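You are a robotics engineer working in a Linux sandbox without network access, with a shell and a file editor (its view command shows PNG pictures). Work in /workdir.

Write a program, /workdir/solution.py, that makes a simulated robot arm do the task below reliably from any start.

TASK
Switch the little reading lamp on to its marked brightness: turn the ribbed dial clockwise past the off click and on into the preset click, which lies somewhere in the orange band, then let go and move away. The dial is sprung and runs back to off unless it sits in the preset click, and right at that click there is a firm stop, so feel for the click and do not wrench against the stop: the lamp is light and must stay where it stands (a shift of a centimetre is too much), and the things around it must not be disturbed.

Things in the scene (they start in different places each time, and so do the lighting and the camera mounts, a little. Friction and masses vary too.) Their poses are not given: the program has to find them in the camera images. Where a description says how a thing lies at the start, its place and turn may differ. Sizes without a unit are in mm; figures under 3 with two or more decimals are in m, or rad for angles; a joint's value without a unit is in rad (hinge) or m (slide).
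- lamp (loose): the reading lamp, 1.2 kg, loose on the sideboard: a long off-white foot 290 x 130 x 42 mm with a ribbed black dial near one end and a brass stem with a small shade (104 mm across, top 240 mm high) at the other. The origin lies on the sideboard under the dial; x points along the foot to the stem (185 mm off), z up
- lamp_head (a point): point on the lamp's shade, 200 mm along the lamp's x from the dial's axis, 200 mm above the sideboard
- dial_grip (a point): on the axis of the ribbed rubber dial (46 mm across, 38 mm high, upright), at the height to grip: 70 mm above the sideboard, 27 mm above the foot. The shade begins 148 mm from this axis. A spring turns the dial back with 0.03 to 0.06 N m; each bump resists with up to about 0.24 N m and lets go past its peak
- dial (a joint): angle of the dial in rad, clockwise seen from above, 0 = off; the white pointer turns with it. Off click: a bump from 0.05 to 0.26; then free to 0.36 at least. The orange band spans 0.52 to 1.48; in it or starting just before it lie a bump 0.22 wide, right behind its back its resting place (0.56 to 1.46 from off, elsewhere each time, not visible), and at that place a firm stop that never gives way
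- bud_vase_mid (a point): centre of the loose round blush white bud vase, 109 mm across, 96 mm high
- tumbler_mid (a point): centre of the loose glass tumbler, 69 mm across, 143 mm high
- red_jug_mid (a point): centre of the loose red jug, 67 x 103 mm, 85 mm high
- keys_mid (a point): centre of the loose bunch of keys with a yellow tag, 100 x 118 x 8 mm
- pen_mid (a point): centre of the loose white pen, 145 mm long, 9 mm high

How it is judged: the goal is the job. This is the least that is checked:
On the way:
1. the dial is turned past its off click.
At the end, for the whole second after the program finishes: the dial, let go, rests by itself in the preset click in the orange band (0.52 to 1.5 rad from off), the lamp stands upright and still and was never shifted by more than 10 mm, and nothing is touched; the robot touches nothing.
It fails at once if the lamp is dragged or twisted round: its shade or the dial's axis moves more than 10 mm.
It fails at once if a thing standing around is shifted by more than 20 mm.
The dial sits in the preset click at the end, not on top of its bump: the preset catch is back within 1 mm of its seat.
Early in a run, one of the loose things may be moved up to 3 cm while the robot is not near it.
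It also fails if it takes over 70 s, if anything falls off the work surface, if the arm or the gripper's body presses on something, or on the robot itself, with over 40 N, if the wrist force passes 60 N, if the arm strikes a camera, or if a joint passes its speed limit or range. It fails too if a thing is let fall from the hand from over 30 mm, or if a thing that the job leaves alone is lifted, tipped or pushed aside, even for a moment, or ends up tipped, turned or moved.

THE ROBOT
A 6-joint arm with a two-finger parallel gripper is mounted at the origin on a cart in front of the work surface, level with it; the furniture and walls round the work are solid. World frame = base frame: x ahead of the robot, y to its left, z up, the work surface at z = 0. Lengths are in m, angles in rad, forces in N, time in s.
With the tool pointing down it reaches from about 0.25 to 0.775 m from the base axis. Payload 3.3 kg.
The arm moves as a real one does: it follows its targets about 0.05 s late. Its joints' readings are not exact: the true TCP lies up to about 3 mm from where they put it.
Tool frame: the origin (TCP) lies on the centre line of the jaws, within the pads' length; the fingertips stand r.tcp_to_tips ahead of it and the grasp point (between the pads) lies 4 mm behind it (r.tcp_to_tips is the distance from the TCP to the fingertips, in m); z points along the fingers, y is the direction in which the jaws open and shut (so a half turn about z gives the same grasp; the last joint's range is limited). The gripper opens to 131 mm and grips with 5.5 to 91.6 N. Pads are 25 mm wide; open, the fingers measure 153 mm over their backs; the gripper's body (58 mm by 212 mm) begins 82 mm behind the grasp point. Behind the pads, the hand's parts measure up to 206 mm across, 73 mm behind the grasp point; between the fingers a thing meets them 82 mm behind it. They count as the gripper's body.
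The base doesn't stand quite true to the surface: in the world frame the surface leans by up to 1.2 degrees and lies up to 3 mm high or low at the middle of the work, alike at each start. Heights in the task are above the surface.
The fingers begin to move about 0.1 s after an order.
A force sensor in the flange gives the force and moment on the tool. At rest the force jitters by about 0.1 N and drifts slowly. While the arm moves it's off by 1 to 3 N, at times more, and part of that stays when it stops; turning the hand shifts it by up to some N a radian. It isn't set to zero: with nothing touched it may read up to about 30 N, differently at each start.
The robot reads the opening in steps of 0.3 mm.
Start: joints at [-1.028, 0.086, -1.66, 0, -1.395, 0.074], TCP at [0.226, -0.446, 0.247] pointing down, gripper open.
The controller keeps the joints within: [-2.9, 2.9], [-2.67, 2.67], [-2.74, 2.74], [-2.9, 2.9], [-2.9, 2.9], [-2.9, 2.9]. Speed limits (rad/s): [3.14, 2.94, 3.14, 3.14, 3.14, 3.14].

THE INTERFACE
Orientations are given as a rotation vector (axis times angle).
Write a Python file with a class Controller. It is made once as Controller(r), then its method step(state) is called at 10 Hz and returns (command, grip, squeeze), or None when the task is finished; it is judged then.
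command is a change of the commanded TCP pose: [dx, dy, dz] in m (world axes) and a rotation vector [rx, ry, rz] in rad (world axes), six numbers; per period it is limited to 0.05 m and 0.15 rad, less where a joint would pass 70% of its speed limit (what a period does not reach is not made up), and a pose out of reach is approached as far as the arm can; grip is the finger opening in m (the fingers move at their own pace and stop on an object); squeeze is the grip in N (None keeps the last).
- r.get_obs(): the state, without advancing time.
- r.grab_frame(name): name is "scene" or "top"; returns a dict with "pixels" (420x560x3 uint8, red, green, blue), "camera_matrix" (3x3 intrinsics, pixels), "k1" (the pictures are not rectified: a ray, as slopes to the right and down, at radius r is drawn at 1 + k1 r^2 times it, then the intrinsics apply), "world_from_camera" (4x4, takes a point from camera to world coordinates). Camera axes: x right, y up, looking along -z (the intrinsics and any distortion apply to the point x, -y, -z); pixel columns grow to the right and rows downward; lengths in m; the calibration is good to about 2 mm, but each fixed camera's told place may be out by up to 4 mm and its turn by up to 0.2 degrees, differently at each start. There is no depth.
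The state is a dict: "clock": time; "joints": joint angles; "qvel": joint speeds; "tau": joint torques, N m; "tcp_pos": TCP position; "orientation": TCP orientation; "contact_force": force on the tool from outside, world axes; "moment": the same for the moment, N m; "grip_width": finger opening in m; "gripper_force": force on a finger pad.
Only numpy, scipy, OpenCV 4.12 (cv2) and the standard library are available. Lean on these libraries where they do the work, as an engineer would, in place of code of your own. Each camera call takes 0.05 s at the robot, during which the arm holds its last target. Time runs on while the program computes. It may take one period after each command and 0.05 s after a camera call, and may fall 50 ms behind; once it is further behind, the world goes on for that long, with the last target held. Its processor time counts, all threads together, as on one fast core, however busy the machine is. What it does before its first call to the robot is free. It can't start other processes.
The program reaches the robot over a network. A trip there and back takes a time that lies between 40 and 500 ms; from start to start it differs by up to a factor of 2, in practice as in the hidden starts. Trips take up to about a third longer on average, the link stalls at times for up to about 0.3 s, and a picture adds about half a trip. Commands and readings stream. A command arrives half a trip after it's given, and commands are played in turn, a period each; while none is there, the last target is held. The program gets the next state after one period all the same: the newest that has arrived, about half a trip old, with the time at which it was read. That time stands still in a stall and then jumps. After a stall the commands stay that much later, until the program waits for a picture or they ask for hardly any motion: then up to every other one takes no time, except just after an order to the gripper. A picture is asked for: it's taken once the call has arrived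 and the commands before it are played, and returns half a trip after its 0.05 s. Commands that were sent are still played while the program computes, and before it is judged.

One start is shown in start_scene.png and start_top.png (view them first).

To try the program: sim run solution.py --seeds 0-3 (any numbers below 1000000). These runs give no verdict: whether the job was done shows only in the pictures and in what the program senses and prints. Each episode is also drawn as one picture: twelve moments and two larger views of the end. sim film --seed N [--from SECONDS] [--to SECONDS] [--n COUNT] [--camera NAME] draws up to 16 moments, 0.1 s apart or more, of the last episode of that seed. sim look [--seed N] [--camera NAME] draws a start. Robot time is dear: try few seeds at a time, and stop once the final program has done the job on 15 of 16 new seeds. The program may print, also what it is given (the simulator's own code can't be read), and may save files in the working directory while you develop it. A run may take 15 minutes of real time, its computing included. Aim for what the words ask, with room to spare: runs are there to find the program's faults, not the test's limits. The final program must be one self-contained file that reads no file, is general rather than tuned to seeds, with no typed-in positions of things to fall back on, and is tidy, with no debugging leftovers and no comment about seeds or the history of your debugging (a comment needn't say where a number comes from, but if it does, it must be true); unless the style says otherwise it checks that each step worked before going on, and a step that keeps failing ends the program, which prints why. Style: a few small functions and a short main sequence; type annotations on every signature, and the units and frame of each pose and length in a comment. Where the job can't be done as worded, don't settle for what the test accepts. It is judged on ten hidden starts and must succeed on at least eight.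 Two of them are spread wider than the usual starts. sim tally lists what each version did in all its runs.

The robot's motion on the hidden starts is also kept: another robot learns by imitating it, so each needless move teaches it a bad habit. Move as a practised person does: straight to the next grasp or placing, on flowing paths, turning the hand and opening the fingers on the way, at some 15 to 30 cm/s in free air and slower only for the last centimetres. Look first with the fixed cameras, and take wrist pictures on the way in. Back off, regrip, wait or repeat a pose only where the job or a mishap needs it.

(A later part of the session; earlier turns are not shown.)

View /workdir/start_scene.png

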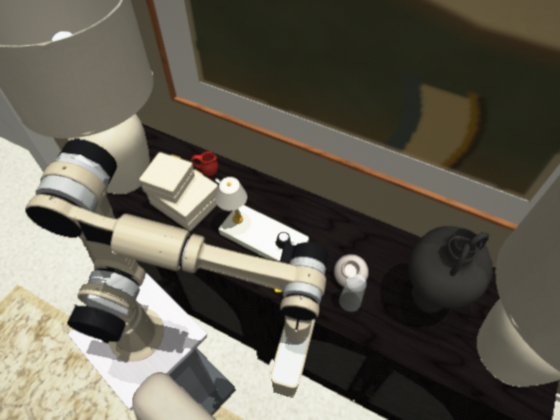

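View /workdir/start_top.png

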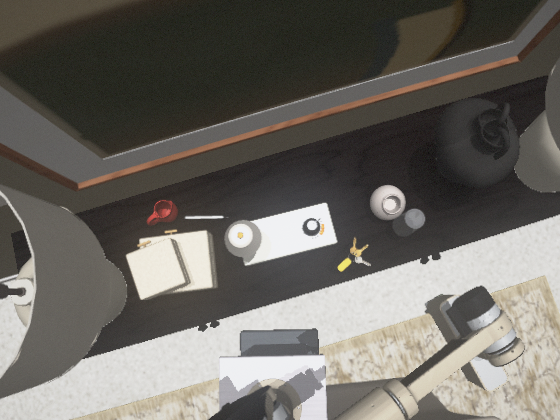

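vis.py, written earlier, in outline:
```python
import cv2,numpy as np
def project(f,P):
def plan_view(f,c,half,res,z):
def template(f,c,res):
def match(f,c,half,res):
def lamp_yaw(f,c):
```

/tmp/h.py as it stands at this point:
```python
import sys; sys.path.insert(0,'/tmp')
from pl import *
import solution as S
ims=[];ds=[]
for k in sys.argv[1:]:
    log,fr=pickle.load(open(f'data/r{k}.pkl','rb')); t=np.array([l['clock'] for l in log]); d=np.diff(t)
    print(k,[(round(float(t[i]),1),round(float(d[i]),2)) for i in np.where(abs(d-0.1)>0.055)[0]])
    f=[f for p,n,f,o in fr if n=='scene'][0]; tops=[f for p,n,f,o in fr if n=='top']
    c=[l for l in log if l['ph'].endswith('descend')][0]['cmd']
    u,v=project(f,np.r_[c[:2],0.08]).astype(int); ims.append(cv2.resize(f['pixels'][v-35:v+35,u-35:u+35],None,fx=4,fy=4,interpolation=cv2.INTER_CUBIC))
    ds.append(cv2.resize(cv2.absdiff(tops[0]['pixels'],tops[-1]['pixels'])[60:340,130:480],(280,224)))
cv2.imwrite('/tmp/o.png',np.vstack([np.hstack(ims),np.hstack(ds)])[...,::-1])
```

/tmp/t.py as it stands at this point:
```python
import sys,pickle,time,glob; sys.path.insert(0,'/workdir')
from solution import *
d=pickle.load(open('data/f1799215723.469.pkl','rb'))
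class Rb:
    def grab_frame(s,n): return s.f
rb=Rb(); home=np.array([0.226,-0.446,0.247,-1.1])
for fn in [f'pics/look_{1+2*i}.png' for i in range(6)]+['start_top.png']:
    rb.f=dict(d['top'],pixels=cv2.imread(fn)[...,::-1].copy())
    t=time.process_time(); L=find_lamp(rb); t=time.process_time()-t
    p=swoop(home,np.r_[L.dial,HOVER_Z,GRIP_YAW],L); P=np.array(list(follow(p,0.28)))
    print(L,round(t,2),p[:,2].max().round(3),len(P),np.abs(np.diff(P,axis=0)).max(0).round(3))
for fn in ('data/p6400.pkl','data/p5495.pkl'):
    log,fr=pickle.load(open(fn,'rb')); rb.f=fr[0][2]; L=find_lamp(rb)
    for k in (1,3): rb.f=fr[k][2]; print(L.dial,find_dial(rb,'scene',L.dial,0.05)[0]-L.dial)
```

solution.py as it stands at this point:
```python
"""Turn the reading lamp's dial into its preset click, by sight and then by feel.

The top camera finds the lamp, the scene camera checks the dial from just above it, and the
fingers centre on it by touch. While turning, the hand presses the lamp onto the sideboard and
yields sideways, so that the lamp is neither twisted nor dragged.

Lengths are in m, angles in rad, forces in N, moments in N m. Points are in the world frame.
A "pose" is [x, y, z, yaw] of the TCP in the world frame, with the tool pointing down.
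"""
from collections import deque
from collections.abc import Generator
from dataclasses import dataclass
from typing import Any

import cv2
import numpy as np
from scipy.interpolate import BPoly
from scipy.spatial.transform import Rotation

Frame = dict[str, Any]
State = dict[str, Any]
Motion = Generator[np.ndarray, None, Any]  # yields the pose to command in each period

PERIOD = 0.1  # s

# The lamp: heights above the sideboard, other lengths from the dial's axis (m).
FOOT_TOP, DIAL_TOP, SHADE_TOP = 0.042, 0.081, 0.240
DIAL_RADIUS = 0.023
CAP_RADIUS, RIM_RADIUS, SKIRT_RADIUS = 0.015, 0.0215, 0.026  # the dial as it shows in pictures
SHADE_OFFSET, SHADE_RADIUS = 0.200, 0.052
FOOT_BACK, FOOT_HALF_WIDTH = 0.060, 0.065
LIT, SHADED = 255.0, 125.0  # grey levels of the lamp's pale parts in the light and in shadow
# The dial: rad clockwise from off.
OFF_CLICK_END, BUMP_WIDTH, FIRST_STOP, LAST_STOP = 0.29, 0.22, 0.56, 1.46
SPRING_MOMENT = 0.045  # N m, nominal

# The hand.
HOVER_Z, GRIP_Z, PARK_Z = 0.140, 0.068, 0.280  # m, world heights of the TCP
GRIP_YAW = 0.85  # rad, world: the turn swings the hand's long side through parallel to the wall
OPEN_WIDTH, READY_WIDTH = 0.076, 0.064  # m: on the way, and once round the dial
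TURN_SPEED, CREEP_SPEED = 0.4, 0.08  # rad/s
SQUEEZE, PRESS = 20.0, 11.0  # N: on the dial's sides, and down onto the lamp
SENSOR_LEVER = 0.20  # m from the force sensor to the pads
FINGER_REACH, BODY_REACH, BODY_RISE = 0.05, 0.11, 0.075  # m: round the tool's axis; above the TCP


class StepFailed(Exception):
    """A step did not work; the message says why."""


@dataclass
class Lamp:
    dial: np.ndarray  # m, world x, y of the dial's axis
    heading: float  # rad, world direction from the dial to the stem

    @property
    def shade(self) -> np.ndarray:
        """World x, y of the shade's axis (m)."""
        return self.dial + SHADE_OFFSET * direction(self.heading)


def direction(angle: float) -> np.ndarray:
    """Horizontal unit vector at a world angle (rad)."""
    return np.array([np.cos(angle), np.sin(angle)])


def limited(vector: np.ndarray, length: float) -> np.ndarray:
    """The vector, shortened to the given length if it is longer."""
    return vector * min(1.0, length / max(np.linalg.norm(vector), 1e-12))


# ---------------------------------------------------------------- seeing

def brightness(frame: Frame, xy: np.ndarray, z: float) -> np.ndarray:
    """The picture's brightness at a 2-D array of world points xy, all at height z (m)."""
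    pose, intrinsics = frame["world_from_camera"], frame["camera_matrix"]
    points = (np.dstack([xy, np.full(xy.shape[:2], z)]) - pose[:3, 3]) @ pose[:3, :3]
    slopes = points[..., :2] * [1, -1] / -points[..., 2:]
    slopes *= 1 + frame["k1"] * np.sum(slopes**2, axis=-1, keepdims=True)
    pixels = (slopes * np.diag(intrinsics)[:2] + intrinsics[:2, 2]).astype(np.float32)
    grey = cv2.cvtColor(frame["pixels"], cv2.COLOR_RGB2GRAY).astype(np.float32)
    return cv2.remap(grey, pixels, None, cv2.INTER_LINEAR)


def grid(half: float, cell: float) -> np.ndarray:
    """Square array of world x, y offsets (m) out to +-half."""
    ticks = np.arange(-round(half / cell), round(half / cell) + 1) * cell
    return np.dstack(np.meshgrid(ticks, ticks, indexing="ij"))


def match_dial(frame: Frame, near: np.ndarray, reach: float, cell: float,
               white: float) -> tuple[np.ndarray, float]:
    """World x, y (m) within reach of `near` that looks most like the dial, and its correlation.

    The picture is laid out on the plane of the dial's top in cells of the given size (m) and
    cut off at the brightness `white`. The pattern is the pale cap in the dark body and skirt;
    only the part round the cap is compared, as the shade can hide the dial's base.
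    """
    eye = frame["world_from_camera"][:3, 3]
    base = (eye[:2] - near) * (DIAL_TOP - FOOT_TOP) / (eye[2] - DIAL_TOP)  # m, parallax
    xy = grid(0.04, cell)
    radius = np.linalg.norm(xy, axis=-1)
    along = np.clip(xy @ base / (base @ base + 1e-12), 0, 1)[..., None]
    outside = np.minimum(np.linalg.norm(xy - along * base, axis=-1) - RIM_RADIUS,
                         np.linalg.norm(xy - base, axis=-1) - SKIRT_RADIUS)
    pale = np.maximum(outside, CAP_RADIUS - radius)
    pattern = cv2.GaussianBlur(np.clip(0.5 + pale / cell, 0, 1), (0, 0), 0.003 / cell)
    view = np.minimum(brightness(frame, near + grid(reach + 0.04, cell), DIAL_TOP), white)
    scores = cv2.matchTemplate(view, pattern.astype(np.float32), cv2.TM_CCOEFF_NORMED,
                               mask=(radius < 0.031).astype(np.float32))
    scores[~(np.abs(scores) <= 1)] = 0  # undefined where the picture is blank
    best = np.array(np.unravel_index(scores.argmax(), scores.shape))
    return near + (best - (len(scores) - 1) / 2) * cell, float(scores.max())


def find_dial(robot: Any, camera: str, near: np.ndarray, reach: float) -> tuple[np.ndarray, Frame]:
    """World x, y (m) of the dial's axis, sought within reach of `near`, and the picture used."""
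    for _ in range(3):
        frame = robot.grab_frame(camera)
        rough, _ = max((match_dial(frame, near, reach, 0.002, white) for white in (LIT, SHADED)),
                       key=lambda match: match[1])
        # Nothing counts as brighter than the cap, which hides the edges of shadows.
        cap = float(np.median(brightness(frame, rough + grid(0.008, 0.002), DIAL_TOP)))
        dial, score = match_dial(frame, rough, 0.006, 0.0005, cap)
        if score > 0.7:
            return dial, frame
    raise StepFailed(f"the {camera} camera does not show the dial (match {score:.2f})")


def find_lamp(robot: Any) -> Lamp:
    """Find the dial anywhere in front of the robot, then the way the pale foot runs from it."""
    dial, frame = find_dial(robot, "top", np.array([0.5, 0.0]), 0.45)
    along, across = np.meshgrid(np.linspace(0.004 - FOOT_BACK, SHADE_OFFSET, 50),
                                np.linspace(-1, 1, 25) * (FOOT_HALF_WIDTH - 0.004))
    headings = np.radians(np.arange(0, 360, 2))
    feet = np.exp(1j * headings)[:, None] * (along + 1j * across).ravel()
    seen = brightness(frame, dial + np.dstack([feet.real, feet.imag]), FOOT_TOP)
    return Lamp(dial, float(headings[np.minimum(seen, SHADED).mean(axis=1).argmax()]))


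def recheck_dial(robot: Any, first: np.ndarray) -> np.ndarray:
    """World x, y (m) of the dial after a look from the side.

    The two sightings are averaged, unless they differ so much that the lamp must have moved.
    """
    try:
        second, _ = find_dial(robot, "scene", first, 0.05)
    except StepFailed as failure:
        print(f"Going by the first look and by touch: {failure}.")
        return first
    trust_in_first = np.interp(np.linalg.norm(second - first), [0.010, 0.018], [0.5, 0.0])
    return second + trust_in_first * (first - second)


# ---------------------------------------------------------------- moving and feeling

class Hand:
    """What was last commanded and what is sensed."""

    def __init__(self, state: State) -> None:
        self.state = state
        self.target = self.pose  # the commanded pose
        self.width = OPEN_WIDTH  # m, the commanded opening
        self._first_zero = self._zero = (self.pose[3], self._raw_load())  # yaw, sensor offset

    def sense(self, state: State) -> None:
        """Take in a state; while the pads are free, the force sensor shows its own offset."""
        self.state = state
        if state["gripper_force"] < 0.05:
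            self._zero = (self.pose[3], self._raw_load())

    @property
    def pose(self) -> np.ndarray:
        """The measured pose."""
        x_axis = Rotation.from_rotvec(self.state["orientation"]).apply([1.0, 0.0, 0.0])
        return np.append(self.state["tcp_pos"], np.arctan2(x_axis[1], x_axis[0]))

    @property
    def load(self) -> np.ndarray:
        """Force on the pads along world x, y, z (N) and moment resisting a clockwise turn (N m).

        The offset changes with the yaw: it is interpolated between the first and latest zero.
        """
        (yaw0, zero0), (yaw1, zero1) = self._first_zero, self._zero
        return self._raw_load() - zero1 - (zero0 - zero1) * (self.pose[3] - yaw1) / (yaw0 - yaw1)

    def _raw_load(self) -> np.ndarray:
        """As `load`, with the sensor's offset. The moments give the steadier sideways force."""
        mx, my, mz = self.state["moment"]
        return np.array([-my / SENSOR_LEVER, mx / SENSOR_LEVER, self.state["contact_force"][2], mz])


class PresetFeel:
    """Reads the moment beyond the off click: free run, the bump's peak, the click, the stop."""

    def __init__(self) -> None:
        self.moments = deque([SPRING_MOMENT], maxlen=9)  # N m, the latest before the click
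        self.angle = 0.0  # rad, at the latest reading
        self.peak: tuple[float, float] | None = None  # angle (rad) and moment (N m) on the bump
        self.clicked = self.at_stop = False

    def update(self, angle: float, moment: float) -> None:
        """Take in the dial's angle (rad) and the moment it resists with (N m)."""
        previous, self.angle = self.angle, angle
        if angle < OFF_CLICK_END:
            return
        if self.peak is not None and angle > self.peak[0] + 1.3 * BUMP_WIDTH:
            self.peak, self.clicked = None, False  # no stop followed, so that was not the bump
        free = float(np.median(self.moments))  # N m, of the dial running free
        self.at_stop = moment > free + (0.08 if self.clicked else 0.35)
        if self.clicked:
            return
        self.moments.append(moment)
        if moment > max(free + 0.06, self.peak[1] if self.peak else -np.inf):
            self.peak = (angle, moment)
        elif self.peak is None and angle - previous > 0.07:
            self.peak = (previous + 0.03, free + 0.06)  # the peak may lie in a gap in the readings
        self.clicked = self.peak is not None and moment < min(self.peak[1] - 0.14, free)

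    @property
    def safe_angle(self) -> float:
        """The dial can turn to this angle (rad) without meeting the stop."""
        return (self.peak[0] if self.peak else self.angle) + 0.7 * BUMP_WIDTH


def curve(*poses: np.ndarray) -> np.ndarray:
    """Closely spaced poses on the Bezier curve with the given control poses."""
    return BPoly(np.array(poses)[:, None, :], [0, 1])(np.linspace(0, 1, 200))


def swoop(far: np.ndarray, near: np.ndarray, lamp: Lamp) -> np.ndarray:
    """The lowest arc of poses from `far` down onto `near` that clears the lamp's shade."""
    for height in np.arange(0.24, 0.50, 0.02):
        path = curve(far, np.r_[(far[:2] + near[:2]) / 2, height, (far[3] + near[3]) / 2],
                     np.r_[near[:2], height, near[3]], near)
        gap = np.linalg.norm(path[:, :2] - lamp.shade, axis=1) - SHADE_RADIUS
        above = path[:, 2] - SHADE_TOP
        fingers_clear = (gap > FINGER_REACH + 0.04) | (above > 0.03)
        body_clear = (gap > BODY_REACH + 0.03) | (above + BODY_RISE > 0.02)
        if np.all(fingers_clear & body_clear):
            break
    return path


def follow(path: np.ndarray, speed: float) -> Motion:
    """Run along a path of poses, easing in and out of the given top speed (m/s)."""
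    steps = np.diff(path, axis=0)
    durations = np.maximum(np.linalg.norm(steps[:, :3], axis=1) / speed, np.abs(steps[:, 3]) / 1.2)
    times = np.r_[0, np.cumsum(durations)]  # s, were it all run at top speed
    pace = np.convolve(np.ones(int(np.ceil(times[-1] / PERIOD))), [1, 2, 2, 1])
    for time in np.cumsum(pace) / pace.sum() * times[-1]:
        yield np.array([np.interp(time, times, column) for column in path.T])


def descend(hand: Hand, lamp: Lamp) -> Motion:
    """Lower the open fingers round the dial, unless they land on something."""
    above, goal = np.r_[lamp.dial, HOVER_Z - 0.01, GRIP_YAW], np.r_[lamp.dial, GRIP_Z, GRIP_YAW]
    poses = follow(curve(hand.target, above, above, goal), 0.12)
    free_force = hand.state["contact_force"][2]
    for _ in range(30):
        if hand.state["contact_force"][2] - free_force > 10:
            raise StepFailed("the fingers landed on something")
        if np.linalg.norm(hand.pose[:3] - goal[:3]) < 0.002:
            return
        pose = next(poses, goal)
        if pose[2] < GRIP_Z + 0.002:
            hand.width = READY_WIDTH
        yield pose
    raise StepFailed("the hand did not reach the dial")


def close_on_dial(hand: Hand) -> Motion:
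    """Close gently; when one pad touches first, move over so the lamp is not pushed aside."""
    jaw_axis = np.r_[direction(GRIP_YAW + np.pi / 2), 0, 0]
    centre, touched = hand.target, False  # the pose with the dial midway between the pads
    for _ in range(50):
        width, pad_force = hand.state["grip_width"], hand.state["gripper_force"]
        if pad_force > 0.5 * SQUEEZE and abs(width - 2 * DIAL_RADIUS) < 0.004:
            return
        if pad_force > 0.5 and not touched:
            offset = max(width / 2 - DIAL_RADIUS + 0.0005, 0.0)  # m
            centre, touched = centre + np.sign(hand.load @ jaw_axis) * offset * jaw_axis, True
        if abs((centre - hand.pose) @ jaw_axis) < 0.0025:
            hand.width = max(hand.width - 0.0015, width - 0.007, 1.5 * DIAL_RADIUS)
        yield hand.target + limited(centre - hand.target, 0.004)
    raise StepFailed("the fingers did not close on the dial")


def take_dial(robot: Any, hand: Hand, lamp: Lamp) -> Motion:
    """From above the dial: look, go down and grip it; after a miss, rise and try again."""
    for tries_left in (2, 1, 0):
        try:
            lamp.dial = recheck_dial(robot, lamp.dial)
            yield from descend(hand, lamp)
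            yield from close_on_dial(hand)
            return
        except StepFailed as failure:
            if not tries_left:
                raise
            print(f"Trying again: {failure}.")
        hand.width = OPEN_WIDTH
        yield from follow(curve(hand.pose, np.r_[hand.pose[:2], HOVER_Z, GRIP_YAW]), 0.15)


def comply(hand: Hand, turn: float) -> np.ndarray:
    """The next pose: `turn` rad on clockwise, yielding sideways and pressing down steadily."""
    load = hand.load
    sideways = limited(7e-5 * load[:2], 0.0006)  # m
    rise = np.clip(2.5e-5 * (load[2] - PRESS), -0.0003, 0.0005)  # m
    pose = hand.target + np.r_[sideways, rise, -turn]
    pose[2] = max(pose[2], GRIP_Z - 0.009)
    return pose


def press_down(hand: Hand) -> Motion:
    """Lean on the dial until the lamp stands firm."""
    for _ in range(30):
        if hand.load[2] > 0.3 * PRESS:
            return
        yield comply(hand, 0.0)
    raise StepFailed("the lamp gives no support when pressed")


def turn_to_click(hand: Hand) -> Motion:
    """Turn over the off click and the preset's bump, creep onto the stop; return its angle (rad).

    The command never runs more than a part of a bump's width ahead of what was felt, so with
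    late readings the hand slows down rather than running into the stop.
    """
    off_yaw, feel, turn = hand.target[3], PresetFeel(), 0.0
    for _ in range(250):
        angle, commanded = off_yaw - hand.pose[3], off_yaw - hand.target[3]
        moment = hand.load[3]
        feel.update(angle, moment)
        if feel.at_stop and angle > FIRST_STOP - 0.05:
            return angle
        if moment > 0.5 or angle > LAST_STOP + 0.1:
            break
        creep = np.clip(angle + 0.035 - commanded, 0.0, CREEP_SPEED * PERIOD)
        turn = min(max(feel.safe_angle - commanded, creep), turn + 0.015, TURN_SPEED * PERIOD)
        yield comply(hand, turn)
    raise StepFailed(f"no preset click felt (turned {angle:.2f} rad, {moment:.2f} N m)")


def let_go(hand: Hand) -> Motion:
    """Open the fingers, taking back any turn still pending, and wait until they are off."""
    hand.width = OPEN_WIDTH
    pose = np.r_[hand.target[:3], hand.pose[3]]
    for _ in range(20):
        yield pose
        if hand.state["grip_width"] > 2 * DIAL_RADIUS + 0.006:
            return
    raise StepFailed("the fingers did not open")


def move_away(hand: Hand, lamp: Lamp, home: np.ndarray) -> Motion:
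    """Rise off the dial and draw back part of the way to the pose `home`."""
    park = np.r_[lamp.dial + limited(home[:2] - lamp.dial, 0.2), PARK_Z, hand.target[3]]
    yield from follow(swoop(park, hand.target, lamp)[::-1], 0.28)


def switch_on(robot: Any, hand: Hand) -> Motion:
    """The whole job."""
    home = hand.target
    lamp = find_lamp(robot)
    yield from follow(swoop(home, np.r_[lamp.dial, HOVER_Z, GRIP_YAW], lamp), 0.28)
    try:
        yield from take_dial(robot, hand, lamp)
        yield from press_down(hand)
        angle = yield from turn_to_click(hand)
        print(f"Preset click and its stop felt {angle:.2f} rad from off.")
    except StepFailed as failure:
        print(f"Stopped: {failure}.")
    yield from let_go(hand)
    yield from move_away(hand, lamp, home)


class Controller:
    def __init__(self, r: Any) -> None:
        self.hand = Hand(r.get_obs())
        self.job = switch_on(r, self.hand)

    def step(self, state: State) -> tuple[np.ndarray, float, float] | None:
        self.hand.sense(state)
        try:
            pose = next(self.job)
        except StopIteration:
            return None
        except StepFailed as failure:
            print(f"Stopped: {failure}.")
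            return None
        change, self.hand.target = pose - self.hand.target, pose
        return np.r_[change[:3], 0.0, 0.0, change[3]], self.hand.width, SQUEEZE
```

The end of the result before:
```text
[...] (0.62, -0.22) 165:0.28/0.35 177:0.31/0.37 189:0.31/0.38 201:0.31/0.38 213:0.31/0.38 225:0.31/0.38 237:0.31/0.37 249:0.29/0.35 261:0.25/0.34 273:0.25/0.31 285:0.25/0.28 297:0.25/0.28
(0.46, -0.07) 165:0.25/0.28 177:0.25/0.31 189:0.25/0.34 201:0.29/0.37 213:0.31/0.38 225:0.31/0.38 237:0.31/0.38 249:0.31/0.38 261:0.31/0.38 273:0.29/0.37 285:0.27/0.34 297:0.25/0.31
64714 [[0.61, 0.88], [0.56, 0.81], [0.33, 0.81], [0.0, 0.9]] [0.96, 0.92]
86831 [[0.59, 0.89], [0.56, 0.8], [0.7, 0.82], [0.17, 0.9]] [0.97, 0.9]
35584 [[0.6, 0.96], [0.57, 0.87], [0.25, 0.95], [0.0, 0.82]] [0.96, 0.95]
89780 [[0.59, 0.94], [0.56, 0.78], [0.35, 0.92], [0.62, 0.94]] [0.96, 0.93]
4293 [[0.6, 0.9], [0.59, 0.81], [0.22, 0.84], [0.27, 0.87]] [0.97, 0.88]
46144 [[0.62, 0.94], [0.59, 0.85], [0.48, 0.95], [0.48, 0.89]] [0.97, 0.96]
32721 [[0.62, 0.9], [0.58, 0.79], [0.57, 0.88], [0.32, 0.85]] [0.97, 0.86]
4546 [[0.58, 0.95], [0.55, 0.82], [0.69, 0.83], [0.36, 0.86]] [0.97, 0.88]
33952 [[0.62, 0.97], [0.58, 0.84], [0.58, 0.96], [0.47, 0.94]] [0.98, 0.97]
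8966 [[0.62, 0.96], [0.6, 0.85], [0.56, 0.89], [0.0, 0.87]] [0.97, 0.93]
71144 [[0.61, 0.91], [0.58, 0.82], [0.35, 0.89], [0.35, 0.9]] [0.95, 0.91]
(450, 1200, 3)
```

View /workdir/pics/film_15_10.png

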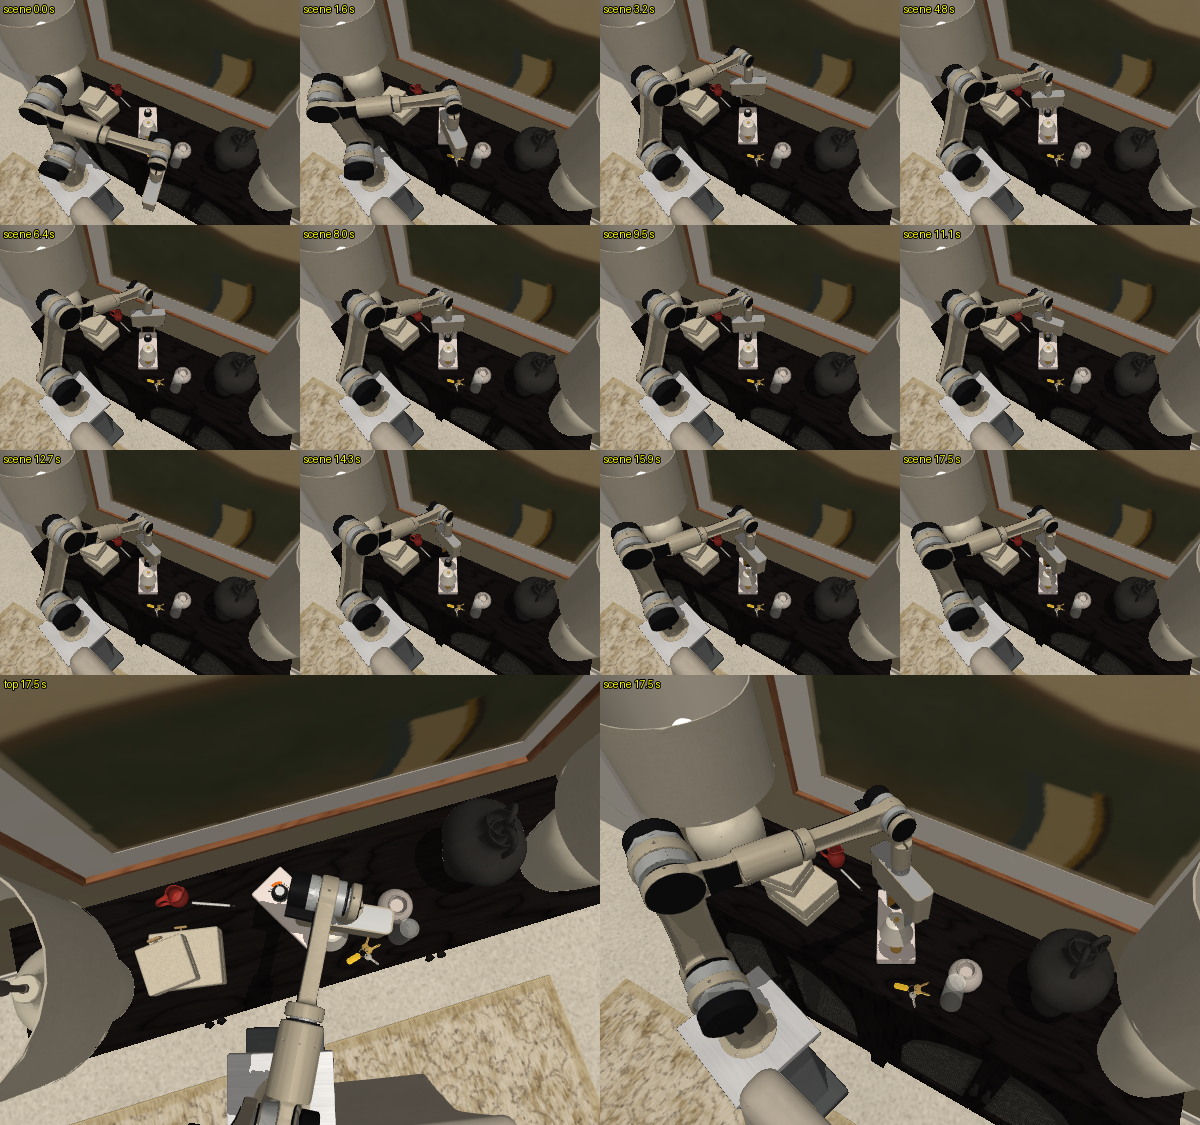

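```bash
cd /workdir; python3 - <<'E'
s=open('solution.py').read()
a=s.index('def move_away('); b=s.index('def switch_on(')
s=s[:a]+'''def move_away(hand: Hand, lamp: Lamp, home: np.ndarray) -> Motion:
    """Rise off the dial and draw back towards the pose `home`, but never nearer to the shade."""
    back, to_shade = limited(home[:2] - lamp.dial, 0.2), direction(lamp.heading)  # m, world x, y
    back -= max(back @ to_shade, 0.0) * to_shade
    above = np.r_[hand.target[:2], PARK_Z, hand.target[3]]
    yield from follow(curve(hand.target, above, above + np.r_[back, 0, 0]), FREE_SPEED)


'''+s[b:]
s=s.replace("0.140, 0.068, 0.280","0.140, 0.068, 0.240").replace("GRIP_YAW], lamp), 0.28)","GRIP_YAW], lamp), FREE_SPEED)")
s=s.replace("TURN_SPEED, CREEP_SPEED =","FREE_SPEED = 0.28  # m/s\nTURN_SPEED, CREEP_SPEED =")
s=s.replace('''The top camera finds the lamp, the scene camera checks the dial from just above it, and the
fingers centre on it by touch. While turning, the hand presses the lamp onto the sideboard and
yields sideways, so that the lamp is neither twisted nor dragged.''','''The top camera finds the lamp, the scene camera checks the dial once the hand is just above it,
and the fingers centre on it by touch. While turning, the hand presses the lamp onto the sideboard
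and yields sideways, so that the lamp is neither twisted nor dragged.''')
open('solution.py','w').write(s)
E
awk 'length>100' solution.py; md5sum solution.py
cat > /tmp/chk.py <<'E'
# start vs end, from the simulator's own top pictures
import sys,subprocess,glob,os,cv2,numpy as np
rows=[]
for s in sys.argv[1:]:
    out=subprocess.run(f'sim film --seed {s} --from 0 --to 0 --n 1 --camera top',shell=True,capture_output=True,text=True).stdout.split()[-1]
    a=cv2.imread(out)[:450,:600]; b=cv2.imread(max(glob.glob(f'pics/film_*_{s}.png'),key=os.path.getmtime))[675:1125,:600]
    cv2.imwrite(f'data/a{s}.png',a); cv2.imwrite(f'data/b{s}.png',b)
E
sim run solution.py --seeds 100-103 | tee -a data/final.txt | grep -v drawn; python3 /tmp/chk.py 100 101 102 103; python3 -c "
import cv2,numpy as np
cv2.imwrite('/tmp/o.png',np.vstack([np.hstack([cv2.imread(f'data/{c}{s}.png')[60:380,100:550] for s in range(100,104)]) for c in 'ab']))"
```

View /tmp/o.png

```text
c1f6336e46ff5598ee70e4f9ef6963ae  solution.py
seed 100: ran (14.17 s, 0.23 s of it while the program computed)
  peaks (forces smoothed over 0.04 s; joint_speed as a share of its limit): {'wrist_N': 20.72, 'joint_speed': 0.27}
  printed:
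    Preset click and its stop felt 1.41 rad from off.
seed 101: ran (12.05 s, 0.27 s of it while the program computed)
  peaks (forces smoothed over 0.04 s; joint_speed as a share of its limit): {'wrist_N': 21.3, 'joint_speed': 0.19}
  printed:
    Preset click and its stop felt 0.85 rad from off.
seed 102: ran (13.78 s, 0.53 s of it while the program computed)
  peaks (forces smoothed over 0.04 s; joint_speed as a share of its limit): {'wrist_N': 25.06, 'joint_speed': 0.18}
  printed:
    Preset click and its stop felt 1.17 rad from off.
seed 103: ran (14.3 s, 0.27 s of it while the program computed)
  peaks (forces smoothed over 0.04 s; joint_speed as a share of its limit): {'wrist_N': 20.76, 'joint_speed': 0.22}
  printed:
    Preset click and its stop felt 1.31 rad from off.
4 run
```

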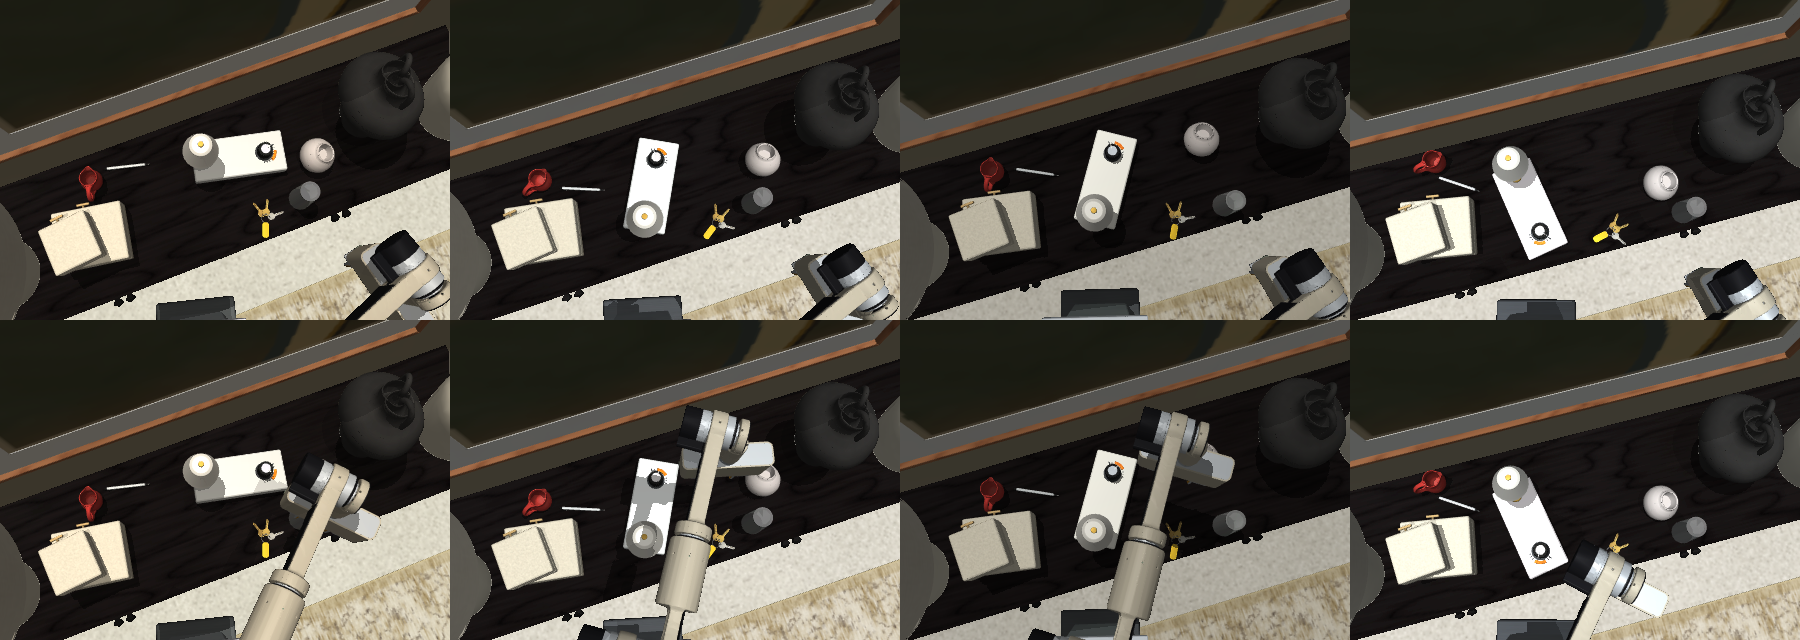

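```bash
cd /workdir; cat > /tmp/meas.py <<'E'
import sys,pickle,cv2,numpy as np; sys.path.insert(0,'/workdir')
import solution as S
from vis import project
f0=pickle.load(open('data/f1799215723.469.pkl','rb'))['top']; K=f0['camera_matrix'].copy(); K[:2]*=600/560
class Rb:
    def __init__(s,f): s.f=f
    def grab_frame(s,n): return s.f
def fr(im): return dict(f0,camera_matrix=K,k1=0.,pixels=np.clip(im[...,::-1]*1.15,0,255).astype(np.uint8))
def finial(im,uv):
    u,v=uv.astype(int); p=im[v-14:v+15,u-14:u+15].astype(float); w=np.clip(p[...,2]-p[...,0]-50,0,None)
    if w.sum()<100: return np.full(2,np.nan)
    y,x=np.mgrid[:29,:29]; return np.array([(w*x).sum(),(w*y).sum()])/w.sum()
tiles=[]
for s in sys.argv[1:]:
    a,b=[cv2.imread(f'data/{c}{s}.png') for c in 'ab']; L=S.find_lamp(Rb(fr(a)))
    try: d=np.linalg.norm(S.find_dial(Rb(fr(b)),'',L.dial,.015)[0]-L.dial)*1e3
    except S.StepFailed: d=np.nan
    uv=project(fr(a),np.r_[L.shade,.24]); sh=np.linalg.norm(finial(b,uv)-finial(a,uv))*1200/K[0,0]
    print(s,'dial',L.dial.round(2),'hd %.0f  shift dial %.1f shade %.1f mm'%(np.degrees(L.heading),d,sh))
    u,v=project(fr(a),np.r_[L.dial,.07]).astype(int)
    t=np.vstack([cv2.resize(im[v-18:v+19,u-18:u+19],None,fx=6,fy=6,interpolation=cv2.INTER_CUBIC) for im in(a,b)]); cv2.putText(t,s,(3,16),0,.6,(0,0,255),2); tiles.append(t)
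n=min(8,len(tiles)); cv2.imwrite('/tmp/z.png',np.vstack([np.hstack(tiles[i:i+n]) for i in range(0,len(tiles),n)]))
E
sim run solution.py --seeds 104-107 | tee -a data/final.txt | grep -v drawn; python3 /tmp/chk.py 104 105 106 107; python3 /tmp/meas.py $(seq 100 107)
```

View /tmp/z.png

```text
seed 104: ran (12.86 s, 0.78 s of it while the program computed)
  peaks (forces smoothed over 0.04 s; joint_speed as a share of its limit): {'wrist_N': 26.71, 'joint_speed': 0.22}
  printed:
    Preset click and its stop felt 0.91 rad from off.
seed 105: ran (13.83 s, 0.44 s of it while the program computed)
  peaks (forces smoothed over 0.04 s; joint_speed as a share of its limit): {'wrist_N': 18.2, 'joint_speed': 0.24}
  printed:
    Preset click and its stop felt 1.18 rad from off.
seed 106: ran (16.35 s, 0.48 s of it while the program computed)
  peaks (forces smoothed over 0.04 s; joint_speed as a share of its limit): {'wrist_N': 23.96, 'joint_speed': 0.23}
  printed:
    Preset click and its stop felt 1.43 rad from off.
seed 107: ran (13.32 s, 0.47 s of it while the program computed)
  peaks (forces smoothed over 0.04 s; joint_speed as a share of its limit): {'wrist_N': 26.52, 'joint_speed': 0.19}
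  printed:
    Preset click and its stop felt 1.02 rad from off.
4 run
100 dial [ 0.65 -0.22] hd 98  shift dial 1.8 shade 1.2 mm
101 dial [ 0.63 -0.06] hd 172  shift dial 1.0 shade 1.0 mm
102 dial [ 0.64 -0.08] hd 164  shift dial 0.5 shade 0.5 mm
103 dial [ 0.42 -0.01] hd 26  shift dial 2.5 shade 1.3 mm
104 dial [0.49 0.04] hd 328  shift dial 2.0 shade 1.9 mm
105 dial [0.45 0.05] hd 286  shift dial 1.6 shade 0.5 mm
106 dial [0.43 0.06] hd 348  shift dial 1.1 shade 1.5 mm
107 dial [0.59 0.04] hd 232  shift dial nan shade 0.2 mm
```

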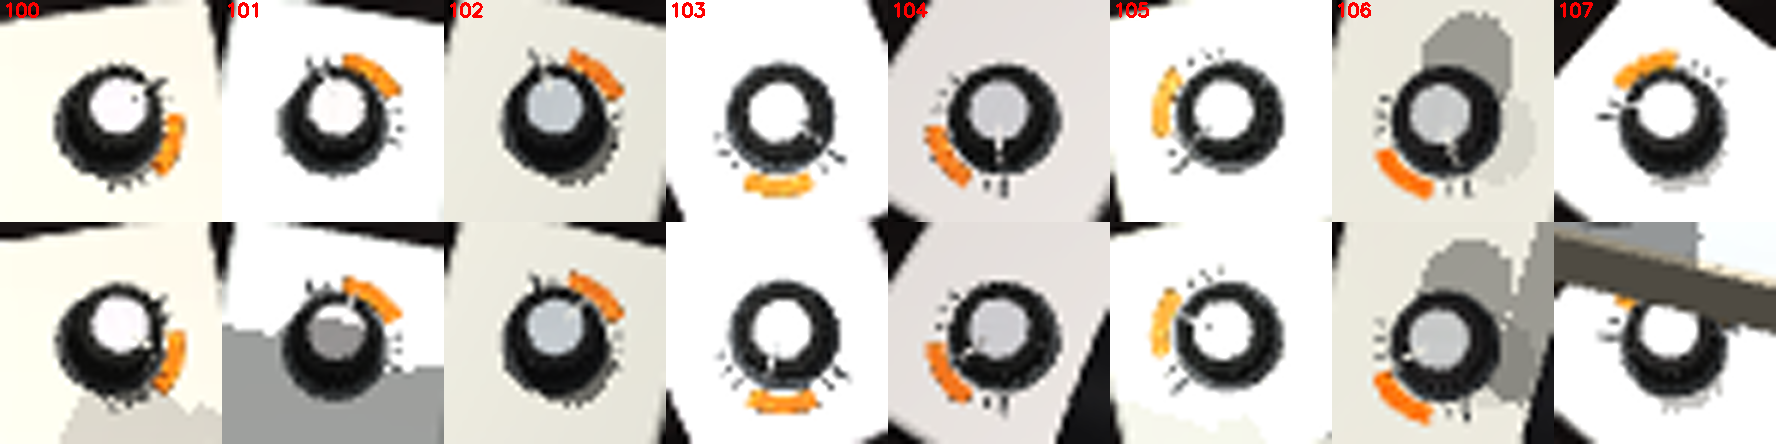

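```bash
cd /workdir; sim run solution.py --seeds 108-111 | tee -a data/final.txt | grep -v drawn; sim run solution.py --seeds 112-115 | tee -a data/final.txt | grep -v drawn; python3 /tmp/chk.py $(seq 108 115); python3 /tmp/meas.py $(seq 108 115); python3 -c "
import cv2,numpy as np
d=lambda s:cv2.addWeighted(cv2.imread(f'data/a{s}.png'),.5,cv2.imread(f'data/b{s}.png'),.5,0)[90:340,100:550]
cv2.imwrite('/tmp/o.png',np.vstack([np.hstack([d(s) for s in range(r,r+4)]) for r in range(100,116,4)]))"; sim tally
```

View /tmp/z.png

View /tmp/o.png

```text
seed 108: ran (12.66 s, 0.78 s of it while the program computed)
  peaks (forces smoothed over 0.04 s; joint_speed as a share of its limit): {'wrist_N': 20.92, 'joint_speed': 0.22}
  printed:
    Preset click and its stop felt 0.81 rad from off.
seed 109: ran (14.56 s, 1.79 s of it while the program computed)
  peaks (forces smoothed over 0.04 s; joint_speed as a share of its limit): {'wrist_N': 26.36, 'joint_speed': 0.25}
  printed:
    Preset click and its stop felt 0.77 rad from off.
seed 110: ran (13.83 s, 1.06 s of it while the program computed)
  peaks (forces smoothed over 0.04 s; joint_speed as a share of its limit): {'wrist_N': 24.41, 'joint_speed': 0.19}
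  printed:
    Preset click and its stop felt 0.80 rad from off.
seed 111: ran (14.6 s, 0.74 s of it while the program computed)
  peaks (forces smoothed over 0.04 s; joint_speed as a share of its limit): {'wrist_N': 22.49, 'joint_speed': 0.2}
  printed:
    Preset click and its stop felt 1.25 rad from off.
4 run
seed 112: ran (12.62 s, 0.63 s of it while the program computed)
  peaks (forces smoothed over 0.04 s; joint_speed as a share of its limit): {'wrist_N': 27.61, 'joint_speed': 0.21}
  printed:
    Preset click and its stop felt 0.67 rad from off.
seed 113: ran (13.57 s, 0.7 s of it while the program computed)
  peaks (forces smoothed over 0.04 s; joint_speed as a share of its limit): {'wrist_N': 18.24, 'joint_speed': 0.23}
  printed:
    Preset click and its stop felt 1.26 rad from off.
seed 114: ran (12.17 s, 0.68 s of it while the program computed)
  peaks (forces smoothed over 0.04 s; joint_speed as a share of its limit): {'wrist_N': 23.66, 'joint_speed': 0.19}
  printed:
    Preset click and its stop felt 0.70 rad from off.
seed 115: ran (15.18 s, 1.62 s of it while the program computed)
  peaks (forces smoothed over 0.04 s; joint_speed as a share of its limit): {'wrist_N': 11.08, 'joint_speed': 0.19}
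  printed:
    Preset click and its stop felt 1.42 rad from off.
4 run
108 dial [ 0.49 -0.02] hd 288  shift dial 1.4 shade 1.2 mm
109 dial [ 0.57 -0.18] hd 70  shift dial 0.5 shade 0.7 mm
110 dial [0.61 0.09] hd 228  shift dial 0.5 shade 0.2 mm
111 dial [0.57 0.05] hd 256  shift dial nan shade 0.9 mm
112 dial [0.53 0.05] hd 300  shift dial 0.5 shade 0.4 mm
113 dial [ 0.62 -0.17] hd 96  shift dial 1.0 shade 0.6 mm
114 dial [0.61 0.04] hd 214  shift dial 1.6 shade 0.6 mm
115 dial [ 0.62 -0.1 ] hd 184  shift dial 2.5 shade nan mm
version 1, probe.py: 2 runs, on seeds 0-1; peak wrist force 0 N, highest fall 0 mm, largest shift of a thing to be left alone 0 mm
version 2, proto.py: 2 runs, on seeds 0-1; peak wrist force 9 N, highest fall 0 mm, largest shift of a thing to be left alone 199 mm
version 3, dev.py: 6 runs, on seeds 0-5; peak wrist force 29 N, highest fall 0 mm, largest shift of a thing to be left alone 3 mm
version 4, stress.py: 1 runs, on seeds 6; peak wrist force 18 N, highest fall 0 mm, largest shift of a thing to be left alone 4 mm
version 5, stress.py: 1 runs, on seeds 7; peak wrist force 12 N, highest fall 0 mm, largest shift of a thing to be left alone 1 mm
version 6, stress.py: 1 runs, on seeds 8; peak wrist force 18 N, highest fall 0 mm, largest shift of a thing to be left alone 7 mm
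version 7, stress.py: 1 runs, on seeds 9; peak wrist force 21 N, highest fall 0 mm, largest shift of a thing to be left alone 1 mm
version 8, stress.py: 1 runs, on seeds 10; peak wrist force 27 N, highest fall 0 mm, largest shift of a thing to be left alone 1 mm
version 9, solution.py as it stands: 16 runs, on seeds 100-115; peak wrist force 28 N, highest fall 0 mm, largest shift of a thing to be left alone 4 mm
```

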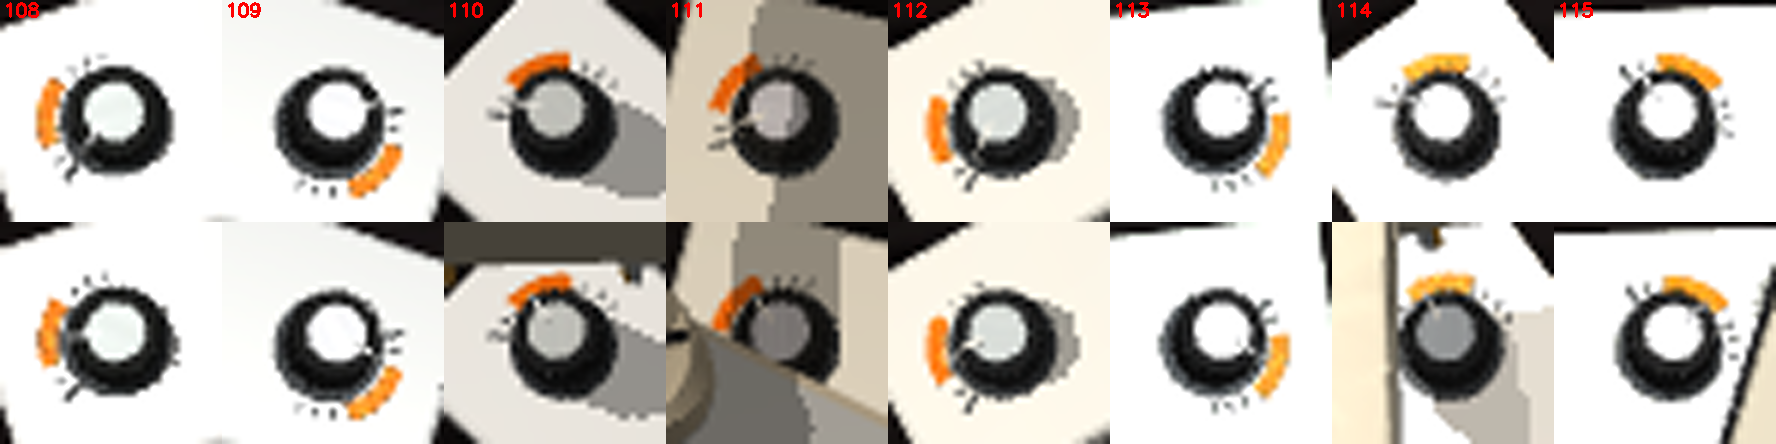

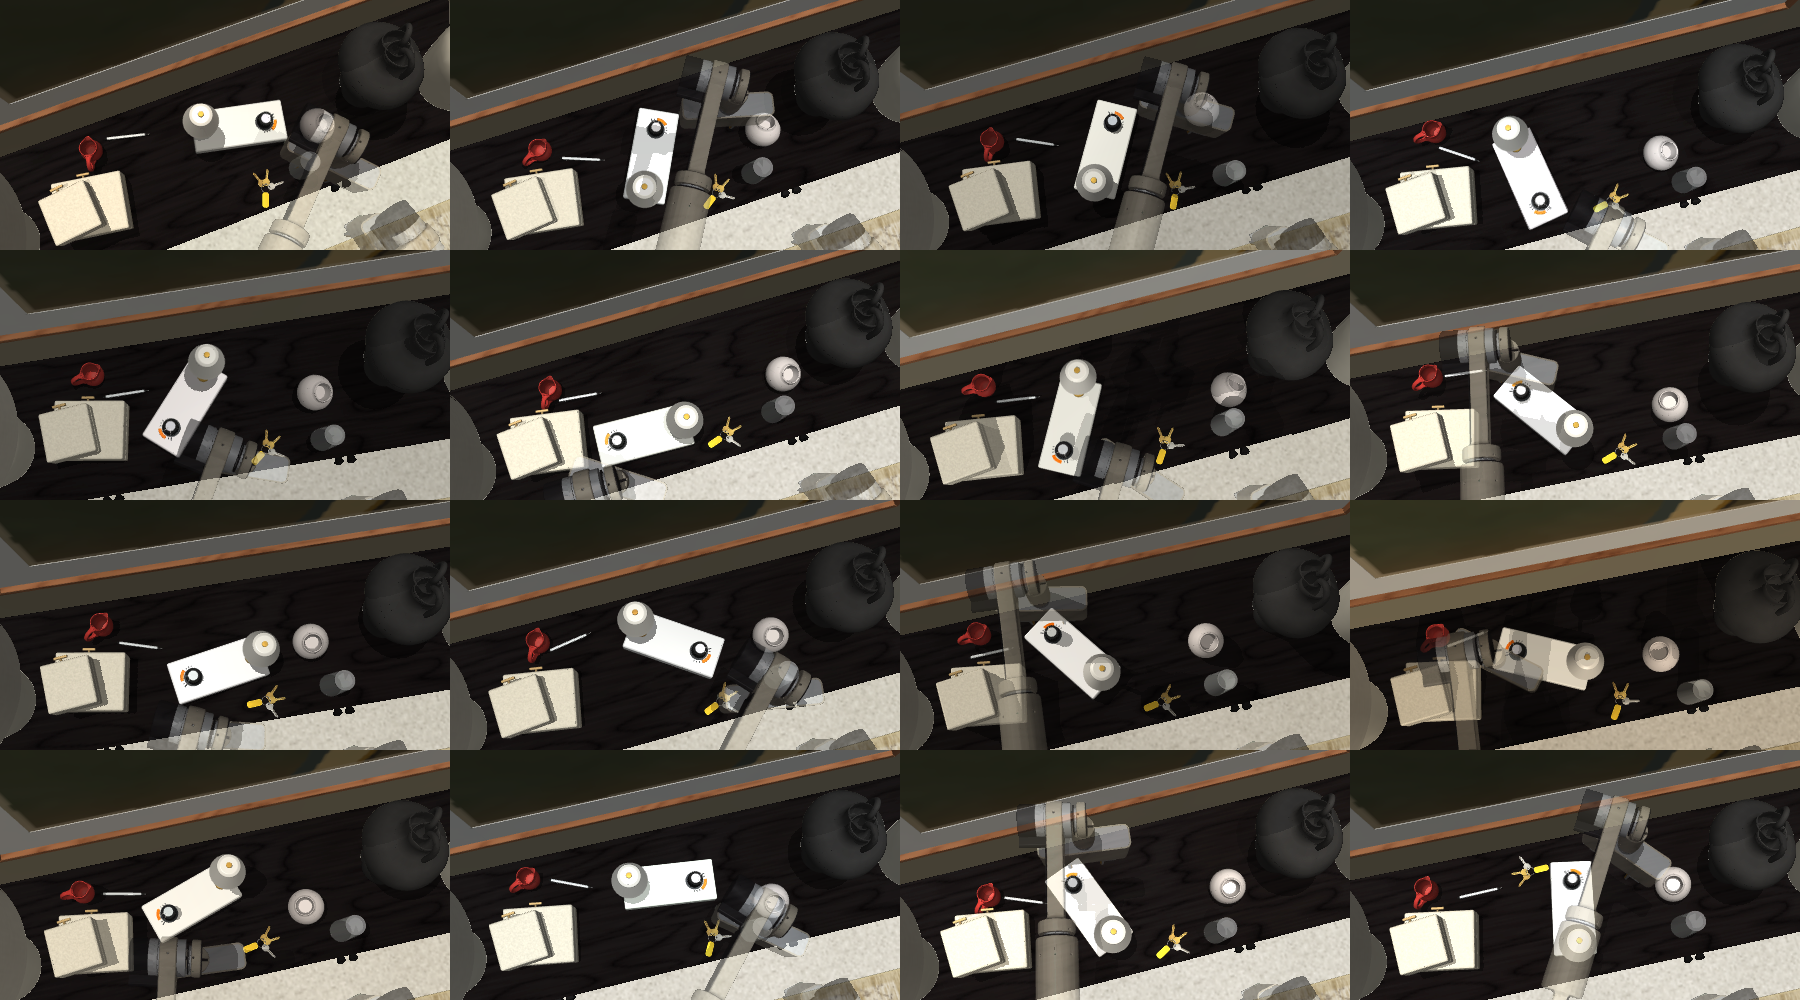

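```bash
cd /workdir; python3 - <<'E'
import subprocess,cv2,numpy as np,glob,os
rows=[]
for s,T,(u,v) in ((107,13.3,(271,214)),(111,14.6,(267,239)),(114,12.1,(273,223))):
    row=[]
    a=cv2.imread(f'data/a{s}.png'); b=cv2.imread(f'data/b{s}.png')
    Z=lambda im,u,v,h=22:cv2.resize((255*(im[v-h:v+h,u-h:u+h]/255)**.55).astype(np.uint8),(308,308),interpolation=cv2.INTER_CUBIC)
    row+=[Z(a,u,v+(16 if s==107 else 0)),Z(b,u,v+(16 if s==107 else 0))]
    for t in (0,T-.1):
        o=subprocess.run(f'sim film --seed {s} --from {t} --to {t} --n 1 --camera scene',shell=True,capture_output=True,text=True).stdout.split()[-1]
        im=cv2.imread(o)[:450,:600]; row.append(Z(im,280,228,34))
    rows.append(np.hstack(row))
rows.append(np.hstack([Z(cv2.imread(f'data/{c}106.png'),428,232,40) for c in 'abab']))
cv2.imwrite('/tmp/z.png',np.vstack(rows))
E
python3 - <<'E'
import pickle,time,solution as S
log,fr=pickle.load(open('data/r71144.pkl','rb'))
class Rb:
    def grab_frame(s,n): return fr[0][2] if n=='top' else fr[1][2]
for _ in range(2):
    t=time.process_time(); L=S.find_lamp(Rb()); u=time.process_time(); S.recheck_dial(Rb(),L.dial); print(u-t,time.process_time()-u)
E
```

View /tmp/z.png

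```text
1.1763229629999998 0.13715094000000017
1.1242406239999996 0.13309733200000018
```

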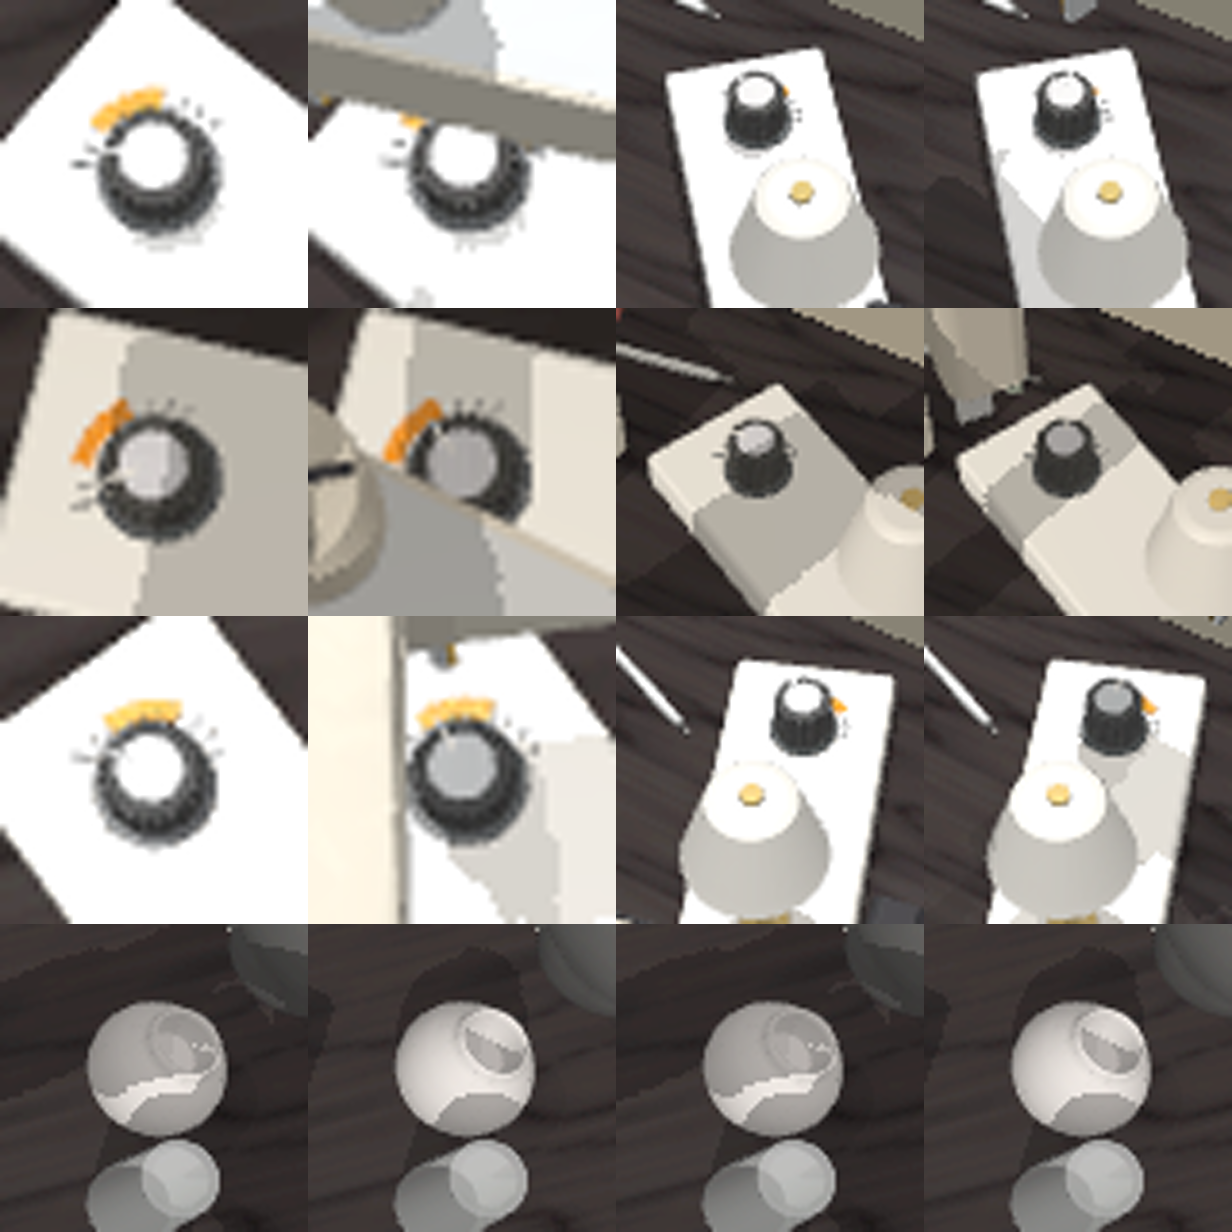

